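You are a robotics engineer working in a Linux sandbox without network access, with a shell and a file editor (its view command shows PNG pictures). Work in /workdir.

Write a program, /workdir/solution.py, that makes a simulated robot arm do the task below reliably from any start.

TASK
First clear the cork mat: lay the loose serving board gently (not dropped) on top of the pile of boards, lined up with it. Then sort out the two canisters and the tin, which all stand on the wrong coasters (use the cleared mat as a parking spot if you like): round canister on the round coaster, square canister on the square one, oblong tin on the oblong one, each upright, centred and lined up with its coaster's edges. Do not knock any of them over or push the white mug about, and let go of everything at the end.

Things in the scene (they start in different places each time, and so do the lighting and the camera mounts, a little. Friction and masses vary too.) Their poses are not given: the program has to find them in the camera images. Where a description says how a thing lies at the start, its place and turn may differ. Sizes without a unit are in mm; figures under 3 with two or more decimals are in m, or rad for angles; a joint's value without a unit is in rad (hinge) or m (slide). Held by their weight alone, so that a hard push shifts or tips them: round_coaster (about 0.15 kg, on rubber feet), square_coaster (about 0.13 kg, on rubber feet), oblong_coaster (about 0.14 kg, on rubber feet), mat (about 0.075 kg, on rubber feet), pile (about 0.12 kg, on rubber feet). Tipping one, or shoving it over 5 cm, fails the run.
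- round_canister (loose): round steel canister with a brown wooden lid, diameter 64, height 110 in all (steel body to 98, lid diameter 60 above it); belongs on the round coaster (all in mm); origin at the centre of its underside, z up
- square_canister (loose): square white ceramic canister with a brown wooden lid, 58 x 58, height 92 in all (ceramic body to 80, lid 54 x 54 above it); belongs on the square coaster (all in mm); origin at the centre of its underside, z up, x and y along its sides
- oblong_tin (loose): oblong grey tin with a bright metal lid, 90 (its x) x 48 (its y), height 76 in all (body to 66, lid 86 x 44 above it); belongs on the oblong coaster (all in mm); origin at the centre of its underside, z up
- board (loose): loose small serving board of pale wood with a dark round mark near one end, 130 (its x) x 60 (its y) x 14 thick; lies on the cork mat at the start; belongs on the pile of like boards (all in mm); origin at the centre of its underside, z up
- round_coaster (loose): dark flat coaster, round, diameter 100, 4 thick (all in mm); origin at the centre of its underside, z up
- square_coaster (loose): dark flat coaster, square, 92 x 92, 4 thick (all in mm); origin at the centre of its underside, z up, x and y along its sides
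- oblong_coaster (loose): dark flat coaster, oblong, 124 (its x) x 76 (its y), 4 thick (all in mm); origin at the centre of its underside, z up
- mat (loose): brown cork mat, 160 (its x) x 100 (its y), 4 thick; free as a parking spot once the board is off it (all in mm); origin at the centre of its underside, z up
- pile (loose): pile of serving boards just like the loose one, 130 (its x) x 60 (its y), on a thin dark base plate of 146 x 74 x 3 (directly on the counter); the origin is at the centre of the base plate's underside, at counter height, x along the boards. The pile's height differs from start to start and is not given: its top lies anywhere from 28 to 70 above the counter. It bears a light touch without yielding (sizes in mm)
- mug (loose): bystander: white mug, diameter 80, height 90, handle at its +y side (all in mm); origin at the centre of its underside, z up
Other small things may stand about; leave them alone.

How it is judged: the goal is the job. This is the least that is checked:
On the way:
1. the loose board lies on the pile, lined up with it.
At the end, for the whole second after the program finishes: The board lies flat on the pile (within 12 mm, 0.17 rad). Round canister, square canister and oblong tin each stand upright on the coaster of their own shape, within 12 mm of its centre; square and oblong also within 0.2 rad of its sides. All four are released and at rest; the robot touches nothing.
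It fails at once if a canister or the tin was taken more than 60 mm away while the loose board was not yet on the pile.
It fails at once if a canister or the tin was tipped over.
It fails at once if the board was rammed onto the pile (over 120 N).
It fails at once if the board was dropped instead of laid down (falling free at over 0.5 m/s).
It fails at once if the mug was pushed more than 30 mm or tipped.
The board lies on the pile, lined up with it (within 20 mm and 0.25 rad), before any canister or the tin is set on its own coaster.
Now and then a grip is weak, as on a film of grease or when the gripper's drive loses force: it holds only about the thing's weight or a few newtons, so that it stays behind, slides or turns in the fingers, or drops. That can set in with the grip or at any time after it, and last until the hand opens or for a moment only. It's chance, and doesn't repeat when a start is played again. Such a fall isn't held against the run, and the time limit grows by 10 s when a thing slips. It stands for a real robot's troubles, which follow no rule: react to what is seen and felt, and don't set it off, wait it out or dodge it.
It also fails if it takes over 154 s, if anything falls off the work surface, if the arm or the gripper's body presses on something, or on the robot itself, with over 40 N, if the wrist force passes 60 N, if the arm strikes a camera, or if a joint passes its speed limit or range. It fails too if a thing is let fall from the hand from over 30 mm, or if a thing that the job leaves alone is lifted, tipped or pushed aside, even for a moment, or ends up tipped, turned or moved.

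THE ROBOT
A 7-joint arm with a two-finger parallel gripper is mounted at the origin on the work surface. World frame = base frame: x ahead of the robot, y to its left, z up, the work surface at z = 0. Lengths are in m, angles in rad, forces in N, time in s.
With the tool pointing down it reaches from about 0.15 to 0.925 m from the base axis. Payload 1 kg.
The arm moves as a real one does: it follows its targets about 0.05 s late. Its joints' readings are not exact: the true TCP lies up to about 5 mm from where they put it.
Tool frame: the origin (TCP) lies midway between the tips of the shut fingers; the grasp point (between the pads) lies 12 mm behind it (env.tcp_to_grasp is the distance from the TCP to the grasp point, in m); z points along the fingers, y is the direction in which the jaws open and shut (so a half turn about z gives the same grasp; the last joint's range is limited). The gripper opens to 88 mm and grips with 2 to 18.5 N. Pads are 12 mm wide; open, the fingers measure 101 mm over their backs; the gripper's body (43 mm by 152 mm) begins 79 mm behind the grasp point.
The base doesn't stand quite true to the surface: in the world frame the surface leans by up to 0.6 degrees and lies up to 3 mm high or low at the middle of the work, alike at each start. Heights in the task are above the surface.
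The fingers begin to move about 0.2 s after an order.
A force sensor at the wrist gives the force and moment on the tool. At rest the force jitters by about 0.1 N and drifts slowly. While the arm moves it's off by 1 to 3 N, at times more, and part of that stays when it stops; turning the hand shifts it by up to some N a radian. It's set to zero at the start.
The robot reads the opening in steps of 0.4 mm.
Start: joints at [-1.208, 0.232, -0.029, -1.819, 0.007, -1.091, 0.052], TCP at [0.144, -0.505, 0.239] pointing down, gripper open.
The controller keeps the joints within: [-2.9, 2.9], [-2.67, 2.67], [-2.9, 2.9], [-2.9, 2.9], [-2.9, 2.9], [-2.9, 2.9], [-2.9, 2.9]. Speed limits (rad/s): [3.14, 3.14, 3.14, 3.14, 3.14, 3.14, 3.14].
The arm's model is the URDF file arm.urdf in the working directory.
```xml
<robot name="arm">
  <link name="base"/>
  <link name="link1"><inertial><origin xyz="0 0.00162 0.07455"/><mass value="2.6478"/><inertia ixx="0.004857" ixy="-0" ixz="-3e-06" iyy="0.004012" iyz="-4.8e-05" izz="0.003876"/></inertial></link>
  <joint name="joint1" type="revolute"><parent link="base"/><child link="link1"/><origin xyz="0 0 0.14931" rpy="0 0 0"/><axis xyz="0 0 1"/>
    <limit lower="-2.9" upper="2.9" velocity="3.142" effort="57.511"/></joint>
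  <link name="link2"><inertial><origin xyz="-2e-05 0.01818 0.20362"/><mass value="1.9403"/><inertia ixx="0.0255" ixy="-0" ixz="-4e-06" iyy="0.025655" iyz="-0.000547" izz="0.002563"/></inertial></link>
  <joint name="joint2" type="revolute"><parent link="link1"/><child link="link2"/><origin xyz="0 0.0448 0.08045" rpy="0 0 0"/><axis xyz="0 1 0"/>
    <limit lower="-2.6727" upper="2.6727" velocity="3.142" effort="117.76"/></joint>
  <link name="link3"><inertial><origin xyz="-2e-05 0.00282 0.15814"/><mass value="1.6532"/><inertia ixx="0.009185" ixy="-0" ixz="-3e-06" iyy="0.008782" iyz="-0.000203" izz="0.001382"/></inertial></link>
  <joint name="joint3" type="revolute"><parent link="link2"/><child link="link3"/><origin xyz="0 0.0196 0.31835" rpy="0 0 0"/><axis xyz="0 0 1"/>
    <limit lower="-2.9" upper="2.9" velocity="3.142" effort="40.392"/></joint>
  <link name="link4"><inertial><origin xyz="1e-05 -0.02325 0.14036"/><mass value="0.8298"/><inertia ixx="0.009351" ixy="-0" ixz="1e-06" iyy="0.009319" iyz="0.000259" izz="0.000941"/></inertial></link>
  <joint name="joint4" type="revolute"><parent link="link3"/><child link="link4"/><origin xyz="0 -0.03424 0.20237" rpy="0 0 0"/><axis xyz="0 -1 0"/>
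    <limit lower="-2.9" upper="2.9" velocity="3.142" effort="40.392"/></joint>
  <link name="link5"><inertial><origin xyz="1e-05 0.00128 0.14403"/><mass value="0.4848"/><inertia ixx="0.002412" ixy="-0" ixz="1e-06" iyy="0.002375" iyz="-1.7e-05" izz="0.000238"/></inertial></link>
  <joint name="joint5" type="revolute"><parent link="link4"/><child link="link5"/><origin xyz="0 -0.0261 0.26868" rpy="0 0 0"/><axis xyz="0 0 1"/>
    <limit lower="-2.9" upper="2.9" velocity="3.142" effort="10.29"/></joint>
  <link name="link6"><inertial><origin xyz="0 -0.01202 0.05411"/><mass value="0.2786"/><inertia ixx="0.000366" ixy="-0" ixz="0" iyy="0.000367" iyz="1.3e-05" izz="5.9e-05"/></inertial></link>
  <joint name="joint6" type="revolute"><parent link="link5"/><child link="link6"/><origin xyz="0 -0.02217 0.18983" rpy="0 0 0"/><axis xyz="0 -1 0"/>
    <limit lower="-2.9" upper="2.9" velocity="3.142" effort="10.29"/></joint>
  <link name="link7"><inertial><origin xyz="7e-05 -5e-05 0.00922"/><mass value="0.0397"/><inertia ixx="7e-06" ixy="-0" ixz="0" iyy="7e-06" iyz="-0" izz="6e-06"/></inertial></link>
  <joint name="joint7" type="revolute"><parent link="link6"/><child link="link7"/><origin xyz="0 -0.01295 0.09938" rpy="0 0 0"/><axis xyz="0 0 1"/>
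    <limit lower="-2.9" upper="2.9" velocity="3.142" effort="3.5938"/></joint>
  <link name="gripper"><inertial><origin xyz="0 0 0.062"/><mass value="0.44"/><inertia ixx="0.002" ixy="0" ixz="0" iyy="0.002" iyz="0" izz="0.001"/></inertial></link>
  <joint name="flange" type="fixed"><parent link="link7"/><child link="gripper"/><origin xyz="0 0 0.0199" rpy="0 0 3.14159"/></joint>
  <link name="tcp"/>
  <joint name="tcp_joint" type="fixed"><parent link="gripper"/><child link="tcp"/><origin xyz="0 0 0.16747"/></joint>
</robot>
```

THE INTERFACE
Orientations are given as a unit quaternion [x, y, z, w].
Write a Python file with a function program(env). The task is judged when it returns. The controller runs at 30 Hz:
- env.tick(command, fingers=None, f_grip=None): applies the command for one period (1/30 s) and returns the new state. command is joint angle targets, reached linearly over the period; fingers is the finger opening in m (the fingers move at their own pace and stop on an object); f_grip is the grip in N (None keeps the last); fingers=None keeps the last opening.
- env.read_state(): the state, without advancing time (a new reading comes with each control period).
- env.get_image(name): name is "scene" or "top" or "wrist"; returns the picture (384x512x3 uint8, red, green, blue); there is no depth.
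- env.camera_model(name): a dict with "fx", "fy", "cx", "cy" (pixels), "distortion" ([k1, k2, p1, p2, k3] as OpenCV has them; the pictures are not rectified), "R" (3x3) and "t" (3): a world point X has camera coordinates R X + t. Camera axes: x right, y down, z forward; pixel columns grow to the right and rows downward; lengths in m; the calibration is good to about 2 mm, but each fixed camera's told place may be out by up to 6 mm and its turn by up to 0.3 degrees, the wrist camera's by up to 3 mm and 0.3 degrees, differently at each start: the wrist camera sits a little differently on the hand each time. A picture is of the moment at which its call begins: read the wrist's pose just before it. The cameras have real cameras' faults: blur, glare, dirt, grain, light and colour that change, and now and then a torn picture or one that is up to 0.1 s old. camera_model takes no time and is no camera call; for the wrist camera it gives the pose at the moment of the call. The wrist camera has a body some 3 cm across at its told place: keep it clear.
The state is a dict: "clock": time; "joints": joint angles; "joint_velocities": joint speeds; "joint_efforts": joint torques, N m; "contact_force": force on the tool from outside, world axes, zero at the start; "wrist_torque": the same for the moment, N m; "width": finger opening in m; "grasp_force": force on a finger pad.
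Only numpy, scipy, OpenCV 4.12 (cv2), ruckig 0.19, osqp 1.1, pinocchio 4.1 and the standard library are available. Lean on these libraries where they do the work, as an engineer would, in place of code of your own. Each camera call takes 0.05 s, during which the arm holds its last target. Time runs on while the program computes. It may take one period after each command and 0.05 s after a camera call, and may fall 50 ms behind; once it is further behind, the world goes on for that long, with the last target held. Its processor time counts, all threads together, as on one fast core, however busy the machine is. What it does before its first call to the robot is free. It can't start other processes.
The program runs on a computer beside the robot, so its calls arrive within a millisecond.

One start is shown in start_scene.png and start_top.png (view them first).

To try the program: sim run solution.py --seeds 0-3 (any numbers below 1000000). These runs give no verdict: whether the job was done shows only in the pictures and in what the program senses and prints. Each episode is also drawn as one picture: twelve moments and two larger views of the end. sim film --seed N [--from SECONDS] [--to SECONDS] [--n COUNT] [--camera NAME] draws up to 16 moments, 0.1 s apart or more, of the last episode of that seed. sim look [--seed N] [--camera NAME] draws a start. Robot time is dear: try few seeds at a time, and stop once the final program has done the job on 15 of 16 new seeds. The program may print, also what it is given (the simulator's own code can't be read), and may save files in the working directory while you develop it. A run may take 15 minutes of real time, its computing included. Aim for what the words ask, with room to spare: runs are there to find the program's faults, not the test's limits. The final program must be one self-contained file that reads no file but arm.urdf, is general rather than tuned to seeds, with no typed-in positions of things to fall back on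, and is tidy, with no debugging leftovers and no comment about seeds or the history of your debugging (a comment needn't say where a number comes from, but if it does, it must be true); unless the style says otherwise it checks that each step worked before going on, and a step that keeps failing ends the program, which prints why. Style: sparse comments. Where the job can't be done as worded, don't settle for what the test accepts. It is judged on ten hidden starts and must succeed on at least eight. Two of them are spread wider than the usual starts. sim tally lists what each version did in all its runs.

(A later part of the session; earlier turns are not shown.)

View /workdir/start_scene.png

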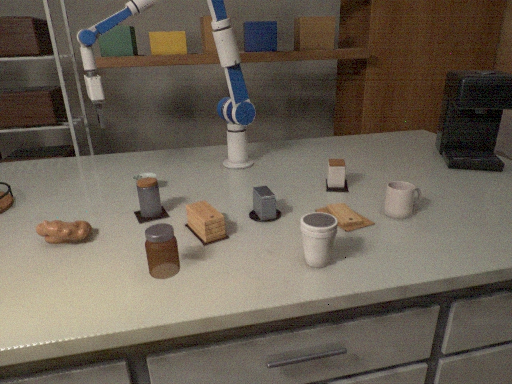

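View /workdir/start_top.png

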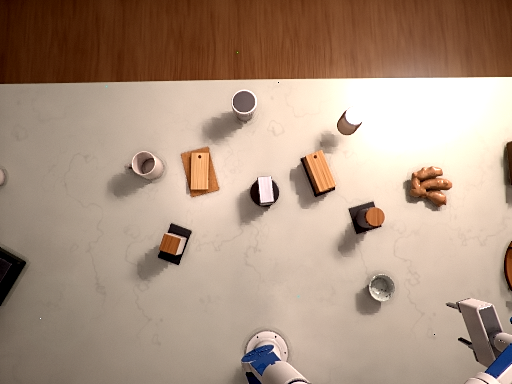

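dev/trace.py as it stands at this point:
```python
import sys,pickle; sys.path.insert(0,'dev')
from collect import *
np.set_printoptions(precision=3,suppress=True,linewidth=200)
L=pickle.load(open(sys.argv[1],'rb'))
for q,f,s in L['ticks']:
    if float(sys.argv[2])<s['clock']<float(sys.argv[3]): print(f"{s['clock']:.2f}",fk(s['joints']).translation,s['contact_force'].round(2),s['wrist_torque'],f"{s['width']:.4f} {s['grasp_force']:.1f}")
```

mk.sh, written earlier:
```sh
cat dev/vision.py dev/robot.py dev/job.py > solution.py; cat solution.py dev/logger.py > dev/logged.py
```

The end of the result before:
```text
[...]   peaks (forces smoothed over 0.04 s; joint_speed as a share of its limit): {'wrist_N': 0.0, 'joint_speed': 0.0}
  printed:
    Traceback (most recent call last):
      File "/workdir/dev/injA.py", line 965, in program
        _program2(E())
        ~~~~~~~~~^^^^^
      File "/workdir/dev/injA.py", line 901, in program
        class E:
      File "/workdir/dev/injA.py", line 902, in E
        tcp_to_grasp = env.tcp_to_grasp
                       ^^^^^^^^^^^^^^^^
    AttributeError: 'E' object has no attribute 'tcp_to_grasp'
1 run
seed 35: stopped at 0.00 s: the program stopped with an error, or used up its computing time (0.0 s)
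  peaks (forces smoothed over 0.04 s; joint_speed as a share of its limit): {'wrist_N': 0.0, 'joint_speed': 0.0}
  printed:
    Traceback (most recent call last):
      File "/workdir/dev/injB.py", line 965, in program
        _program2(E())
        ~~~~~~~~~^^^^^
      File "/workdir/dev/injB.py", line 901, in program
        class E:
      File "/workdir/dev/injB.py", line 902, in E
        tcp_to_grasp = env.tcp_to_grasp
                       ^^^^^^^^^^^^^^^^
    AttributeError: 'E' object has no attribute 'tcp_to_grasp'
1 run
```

```bash
cd /workdir; sed -i '/tcp_to_grasp/d' dev/logger.py dev/injA.py dev/injB.py; sh dev/mk.sh; sim run dev/injA.py --seeds 34; sim run dev/injB.py --seeds 35
```

```text
seed 34: ran (119.75 s, 2.1 s of it while the program computed)
  peaks (forces smoothed over 0.04 s; joint_speed as a share of its limit): {'wrist_N': 6.59, 'joint_speed': 0.5}
  printed:
       4.8 s  board to the pile
          fit pile 0.60 0.74 [ 3.3 -0.2  9.2 20. ]
          fit board 0.67 0.86 [  2.8   8.7   1.  -37.5]
          touch 0.6
          INJECT ('open', 1.2, 0.3) at 14.5
          route height 0.067 floor 0.067 length 0.28
      16.9 s    it slipped out of the fingers
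      19.1 s  board to the pile
          fit pile 0.67 0.74 [ 0.2  0.   0.  -2.5]
          fit board 0.69 0.76 [ 2.   3.2 -2.4 12.5]
          touch 1.5
          route height 0.067 floor 0.067 length 0.24
          touch 4.6
          fit board 0.71 0.71 [ -0.2   0.3   1.2 -10. ]
      32.6 s    it lies 0.4 mm and 0.01 rad off
      32.6 s  tin to the mat
          fit mat 0.55 0.79 [ 5.   6.5 -2.4 49.7]
          fit tin 0.58 0.76 [ 1.2  3.2 -2.6 42.5]
          INJECT ('open', 0.5, 9) at 39.5
          route height 0.140 floor 0.007 length 0.40
          touch None
          fit tin -0.00 0.46 [-16.    9.7   7.   12.8]
          fit tin 0.23 0.23 [ 36.  -36.8  -7.6 -15. ]
          fit tin 0.23 0.27 [-38.3  43.  -13.   -0. ]
      51.0 s    it isn't where it was set down
      58.5 s  tin to the mat
          fit mat 0.55 0.79 [ 0.2 -0.3 -2.6  0. ]
          fit tin 0.61 0.78 [-0.8  6.7 -7.  -7.5]
          route height 0.140 floor 0.007 length 0.38
          touch -0.6
          fit tin 0.68 0.88 [-0.3 -0.3 -7.2 -7.2]
      74.3 s    it lies 0.5 mm and 0.01 rad off
      74.3 s  round canister to the round coaster
          fit round coaster 0.73 0.89 [-2.5  5.8  0.   0. ]
          fit round canister 0.72 0.81 [2.  5.5 2.  0. ]
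          route height 0.007 floor 0.007 length 0.18
          touch -2.2
          fit round canister 0.73 0.82 [-0.2  0.8  0.2  0. ]
      85.7 s    it lies 0.8 mm and 0.00 rad off
      85.7 s  square canister to the square coaster
          fit square coaster 0.72 0.89 [ 0.5  1.1 -0.6 -5. ]
          fit square canister 0.65 0.82 [-0.8 -0.5 -1.  72.2]
          INJECT ('weak', 0.5, 9) at 92.0
          route height 0.007 floor 0.007 length 0.25
          touch 1.5
          fit square canister 0.69 0.87 [ 1.5  1.3  6.2 -2.5]
      97.2 s    it lies 1.9 mm and 0.00 rad off
      97.2 s  tin to the oblong coaster
          fit oblong coaster 0.72 0.89 [  1.    0.3   0.  -17.5]
          fit tin 0.69 0.87 [ 0.  0. -7.  0.]
          route height 0.007 floor 0.007 length 0.76
          touch 1.9
          fit tin 0.69 0.87 [1.2 0.9 4.4 0. ]
     112.1 s    it lies 1.4 mm and 0.00 rad off
          fit board 0.70 0.71 [0.2 0.3 0.  0. ]
          fit square canister 0.68 0.86 [ 0.  0.  6. -5.]
          fit round canister 0.73 0.82 [-0.2  0.   0.   0. ]
          fit tin 0.70 0.87 [ 0.  -0.2  4.   0. ]
     118.2 s  done
    log dev/logs/270937003.pkl
seed 34 drawn, picture: /workdir/pics/film_28_34.png
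1 run
seed 35: ran (108.26 s, 1.59 s of it while the program computed)
  peaks (forces smoothed over 0.04 s; joint_speed as a share of its limit): {'wrist_N': 9.27, 'joint_speed': 0.73}
  printed:
       4.8 s  board to the pile
          fit pile 0.67 0.86 [-0.2  4.   4.  32.5]
          fit board 0.63 0.82 [ -1.7   4.   -2.4 -37.5]
          touch 5.0
          INJECT ('weak', 0.5, 9) at 13.6
          route height 0.032 floor 0.032 length 0.20
          touch 2.2
          fit board 0.66 0.75 [ 0.5 -1.8  1.4  0. ]
      19.1 s    it lies 1.9 mm and 0.00 rad off
      19.1 s  tin to the mat
          fit mat 0.63 0.76 [-2.  -3.2 -4.4 -7.5]
          fit tin 0.57 0.74 [ -3.2  -2.7  -4.8 -50. ]
          route height 0.047 floor 0.008 length 0.36
          slide 0.009000000000000001
          touch -2.4
          fit tin 0.70 0.82 [-0.3 -1.5 -9.6 20. ]
      33.6 s    it lies 0.7 mm and 0.02 rad off
      33.6 s  round canister to the round coaster
          fit round coaster 0.72 0.87 [ 1.2 -3.3 -0.6  0. ]
          fit round canister 0.68 0.76 [ 0.   2.7 -1.6  0. ]
          INJECT ('open', 0.6, 9) at 40.2
          route height 0.008 floor 0.008 length 0.24
          touch 21.3
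          touch -2.0
      43.4 s    it came loose or brushed something on the way
      45.7 s  square canister to the square coaster
          fit square coaster 0.69 0.82 [-3.3 -1.  -1.2  0. ]
          fit square canister 0.67 0.76 [  3.    0.5  -2.4 -30. ]
          route height 0.047 floor 0.008 length 0.44
          touch 2.0
          fit square canister 0.68 0.78 [ 1.5  0.3  3.2 -5. ]
      59.9 s    it lies 1.7 mm and 0.00 rad off
      59.9 s  round canister to the round coaster
          fit round coaster 0.72 0.86 [ 0.2 -0.8 -1.   0. ]
          fit round canister 0.71 0.73 [ 0. -3. -5.  0.]
          INJECT ('open', 0.6, 0.1) at 66.0
          route height 0.008 floor 0.008 length 0.15
          touch 23.8
          touch 3.2
      69.0 s    it came loose or brushed something on the way
      71.2 s  round canister to the round coaster
          fit round canister 0.69 0.72 [-1. -1. -5.  0.]
          route height 0.008 floor 0.008 length 0.06
          touch 3.8
          fit round canister 0.73 0.82 [ 3.5  6.2 -1.4  0. ]
      79.9 s    it lies 7.7 mm and 0.00 rad off
      79.9 s  round canister to the round coaster
          fit round canister 0.74 0.81 [ 0.2  0.2 -1.6  0. ]
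          route height 0.008 floor 0.008 length 0.01
          touch -0.4
          fit round canister 0.73 0.80 [ 0.  -0.5 -3.   0. ]
      88.1 s    it lies 3.9 mm and 0.00 rad off
      88.1 s  tin to the oblong coaster
          fit oblong coaster 0.71 0.87 [ 2.2  4.3 -4.4  0. ]
          fit tin 0.70 0.82 [ -0.2   0.  -10.    0. ]
          route height 0.008 floor 0.008 length 0.48
          touch 0.1
          fit tin 0.71 0.85 [ 0.3 -1.2 -2.8  5. ]
     101.3 s    it lies 2.2 mm and 0.00 rad off
          fit board 0.67 0.79 [ 0.5  1.3 -3.4 -2.5]
          fit square canister 0.69 0.76 [-1.  -1.  -3.6  5. ]
          fit round canister 0.73 0.78 [ 0.3 -1.  -3.4  0. ]
          fit tin 0.70 0.84 [ 0.   0.  -4.4 -5. ]
     106.8 s  done
    log dev/logs/354719957.pkl
seed 35 drawn, picture: /workdir/pics/film_29_35.png
1 run
```

```bash
cd /workdir; python3 dev/trace.py dev/logs/354719957.pkl 25 32 | awk 'NR%5==0'; python3 - <<'E'
import pickle,cv2,numpy as np
L=pickle.load(open('dev/logs/354719957.pkl','rb'))
I=[i for i in L['images'] if 23<i[3]['clock']<34 or 57<i[3]['clock']<90]; ims=[cv2.putText(i[2].copy(),f"{i[3]['clock']:.1f}",(5,15),0,.5,(255,0,0)) for i in I][:20]
while len(ims)%4: ims.append(ims[0]*0)
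cv2.imwrite('dev/m.png',np.vstack([np.hstack(ims[i:i+4]) for i in range(0,len(ims),4)])[...,::-1])
E
```

View /workdir/dev/m.png

View /workdir/pics/film_28_34.png

```text
25.38 [0.71  0.053 0.054] [ 0.14  0.22 -3.85] [-0.002 -0.003  0.003] 0.0480 18.5
25.54 [0.71  0.053 0.055] [-0.17  0.3  -4.65] [0.003 0.005 0.002] 0.0480 18.5
25.71 [0.71  0.053 0.072] [ 0.34  0.08 -3.53] [-0.007 -0.006 -0.001] 0.0480 18.5
25.88 [0.711 0.053 0.091] [-0.14  0.29 -3.31] [ 0.017 -0.004  0.01 ] 0.0480 18.5
26.04 [0.711 0.053 0.095] [ 0.07  0.26 -3.58] [0.004 0.02  0.006] 0.0480 18.5
26.21 [0.709 0.053 0.094] [ 0.36  0.99 -3.57] [ 0.045 -0.059  0.008] 0.0480 18.5
26.38 [0.695 0.042 0.093] [ 0.07  0.55 -4.09] [ 0.035 -0.04   0.003] 0.0480 18.5
26.54 [0.67  0.019 0.093] [ 0.2   0.19 -3.18] [ 0.004 -0.017  0.004] 0.0480 18.5
26.71 [ 0.643 -0.005  0.093] [-0.77  0.36 -3.14] [ 0.006 -0.003 -0.002] 0.0480 18.5
26.88 [ 0.615 -0.03   0.094] [-0.27 -1.15 -4.82] [-0.001 -0.001 -0.   ] 0.0480 18.5
27.04 [ 0.588 -0.054  0.094] [ 0.87  0.4  -3.3 ] [0.007 0.005 0.013] 0.0480 18.5
27.21 [ 0.561 -0.079  0.094] [ 0.54  1.33 -3.37] [ 0.008 -0.008  0.007] 0.0480 18.5
27.38 [ 0.533 -0.103  0.094] [ 0.06  0.74 -4.04] [ 0.008  0.005 -0.001] 0.0480 18.5
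27.54 [ 0.506 -0.127  0.094] [ 0.78  0.81 -3.59] [0.001 0.002 0.001] 0.0480 18.5
27.71 [ 0.479 -0.152  0.094] [ 0.23 -0.15 -2.96] [-0.009  0.002 -0.002] 0.0480 18.5
27.88 [ 0.455 -0.173  0.094] [-0.11  0.23 -3.83] [-0.039  0.046  0.002] 0.0480 18.5
28.04 [ 0.444 -0.183  0.094] [-0.79 -0.84 -4.22] [-0.034  0.046 -0.001] 0.0480 18.5
28.21 [ 0.443 -0.184  0.094] [ 0.15 -0.23 -3.74] [-0.018  0.005 -0.   ] 0.0480 18.5
28.52 [ 0.443 -0.184  0.094] [ 0.11  0.1  -3.32] [0.009 0.02  0.001] 0.0480 18.5
28.69 [ 0.444 -0.184  0.085] [-0.01  0.75 -3.13] [ 0.018 -0.009  0.001] 0.0480 18.5
28.86 [ 0.442 -0.184  0.068] [ 0.58 -0.3  -4.04] [ 0.012 -0.002  0.006] 0.0480 18.5
29.02 [ 0.442 -0.184  0.062] [ 0.15 -0.45 -3.96] [-0.003 -0.003 -0.005] 0.0480 18.5
29.19 [ 0.442 -0.184  0.062] [ 0.14 -0.13 -3.73] [-0.002  0.011  0.003] 0.0480 18.5
29.36 [ 0.443 -0.185  0.061] [ 0.69  0.22 -3.73] [ 0.006 -0.008 -0.002] 0.0480 18.5
29.52 [ 0.443 -0.184  0.057] [ 0.27  0.05 -3.72] [ 0.005 -0.001  0.009] 0.0480 18.5
29.69 [ 0.442 -0.185  0.054] [-0.01  0.11 -3.54] [0.004 0.002 0.003] 0.0480 18.5
29.86 [ 0.442 -0.184  0.051] [ 0.14  0.22 -3.62] [ 0.011 -0.006  0.003] 0.0480 18.5
30.02 [ 0.442 -0.184  0.048] [ 0.06  0.18 -3.67] [ 0.017 -0.004  0.008] 0.0480 18.5
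30.19 [ 0.442 -0.184  0.045] [ 0.32  0.11 -4.01] [ 0.016 -0.001 -0.001] 0.0480 18.5
30.36 [ 0.442 -0.184  0.042] [ 0.18  0.07 -3.59] [0.003 0.    0.001] 0.0480 18.5
30.52 [ 0.442 -0.184  0.039] [-0.21  0.09 -3.77] [-0.006  0.006 -0.002] 0.0480 18.5
30.69 [ 0.442 -0.184  0.036] [ 0.11 -0.33 -3.96] [-0.007  0.004 -0.002] 0.0480 18.5
30.86 [ 0.442 -0.184  0.033] [ 0.26 -0.17 -4.16] [ 0.003 -0.     0.003] 0.0480 18.5
31.02 [ 0.442 -0.184  0.03 ] [ 0.21 -0.07 -3.63] [ 0.006  0.003 -0.   ] 0.0480 18.5
31.19 [ 0.442 -0.184  0.029] [-0.44  0.23  1.12] [0.153 0.06  0.009] 0.0480 18.5
31.36 [ 0.442 -0.184  0.029] [-0.08  0.72  1.04] [ 0.236 -0.005  0.016] 0.0480 18.5
31.52 [ 0.442 -0.185  0.029] [ 0.37 -0.1  -0.03] [-0.001 -0.014  0.002] 0.0544 0.0
31.69 [ 0.442 -0.185  0.029] [ 0.28 -0.11 -0.21] [-0.002 -0.012  0.007] 0.0824 0.0
31.86 [ 0.442 -0.185  0.029] [ 0.21 -0.01 -0.3 ] [-0.001 -0.008  0.006] 0.0880 0.0
```

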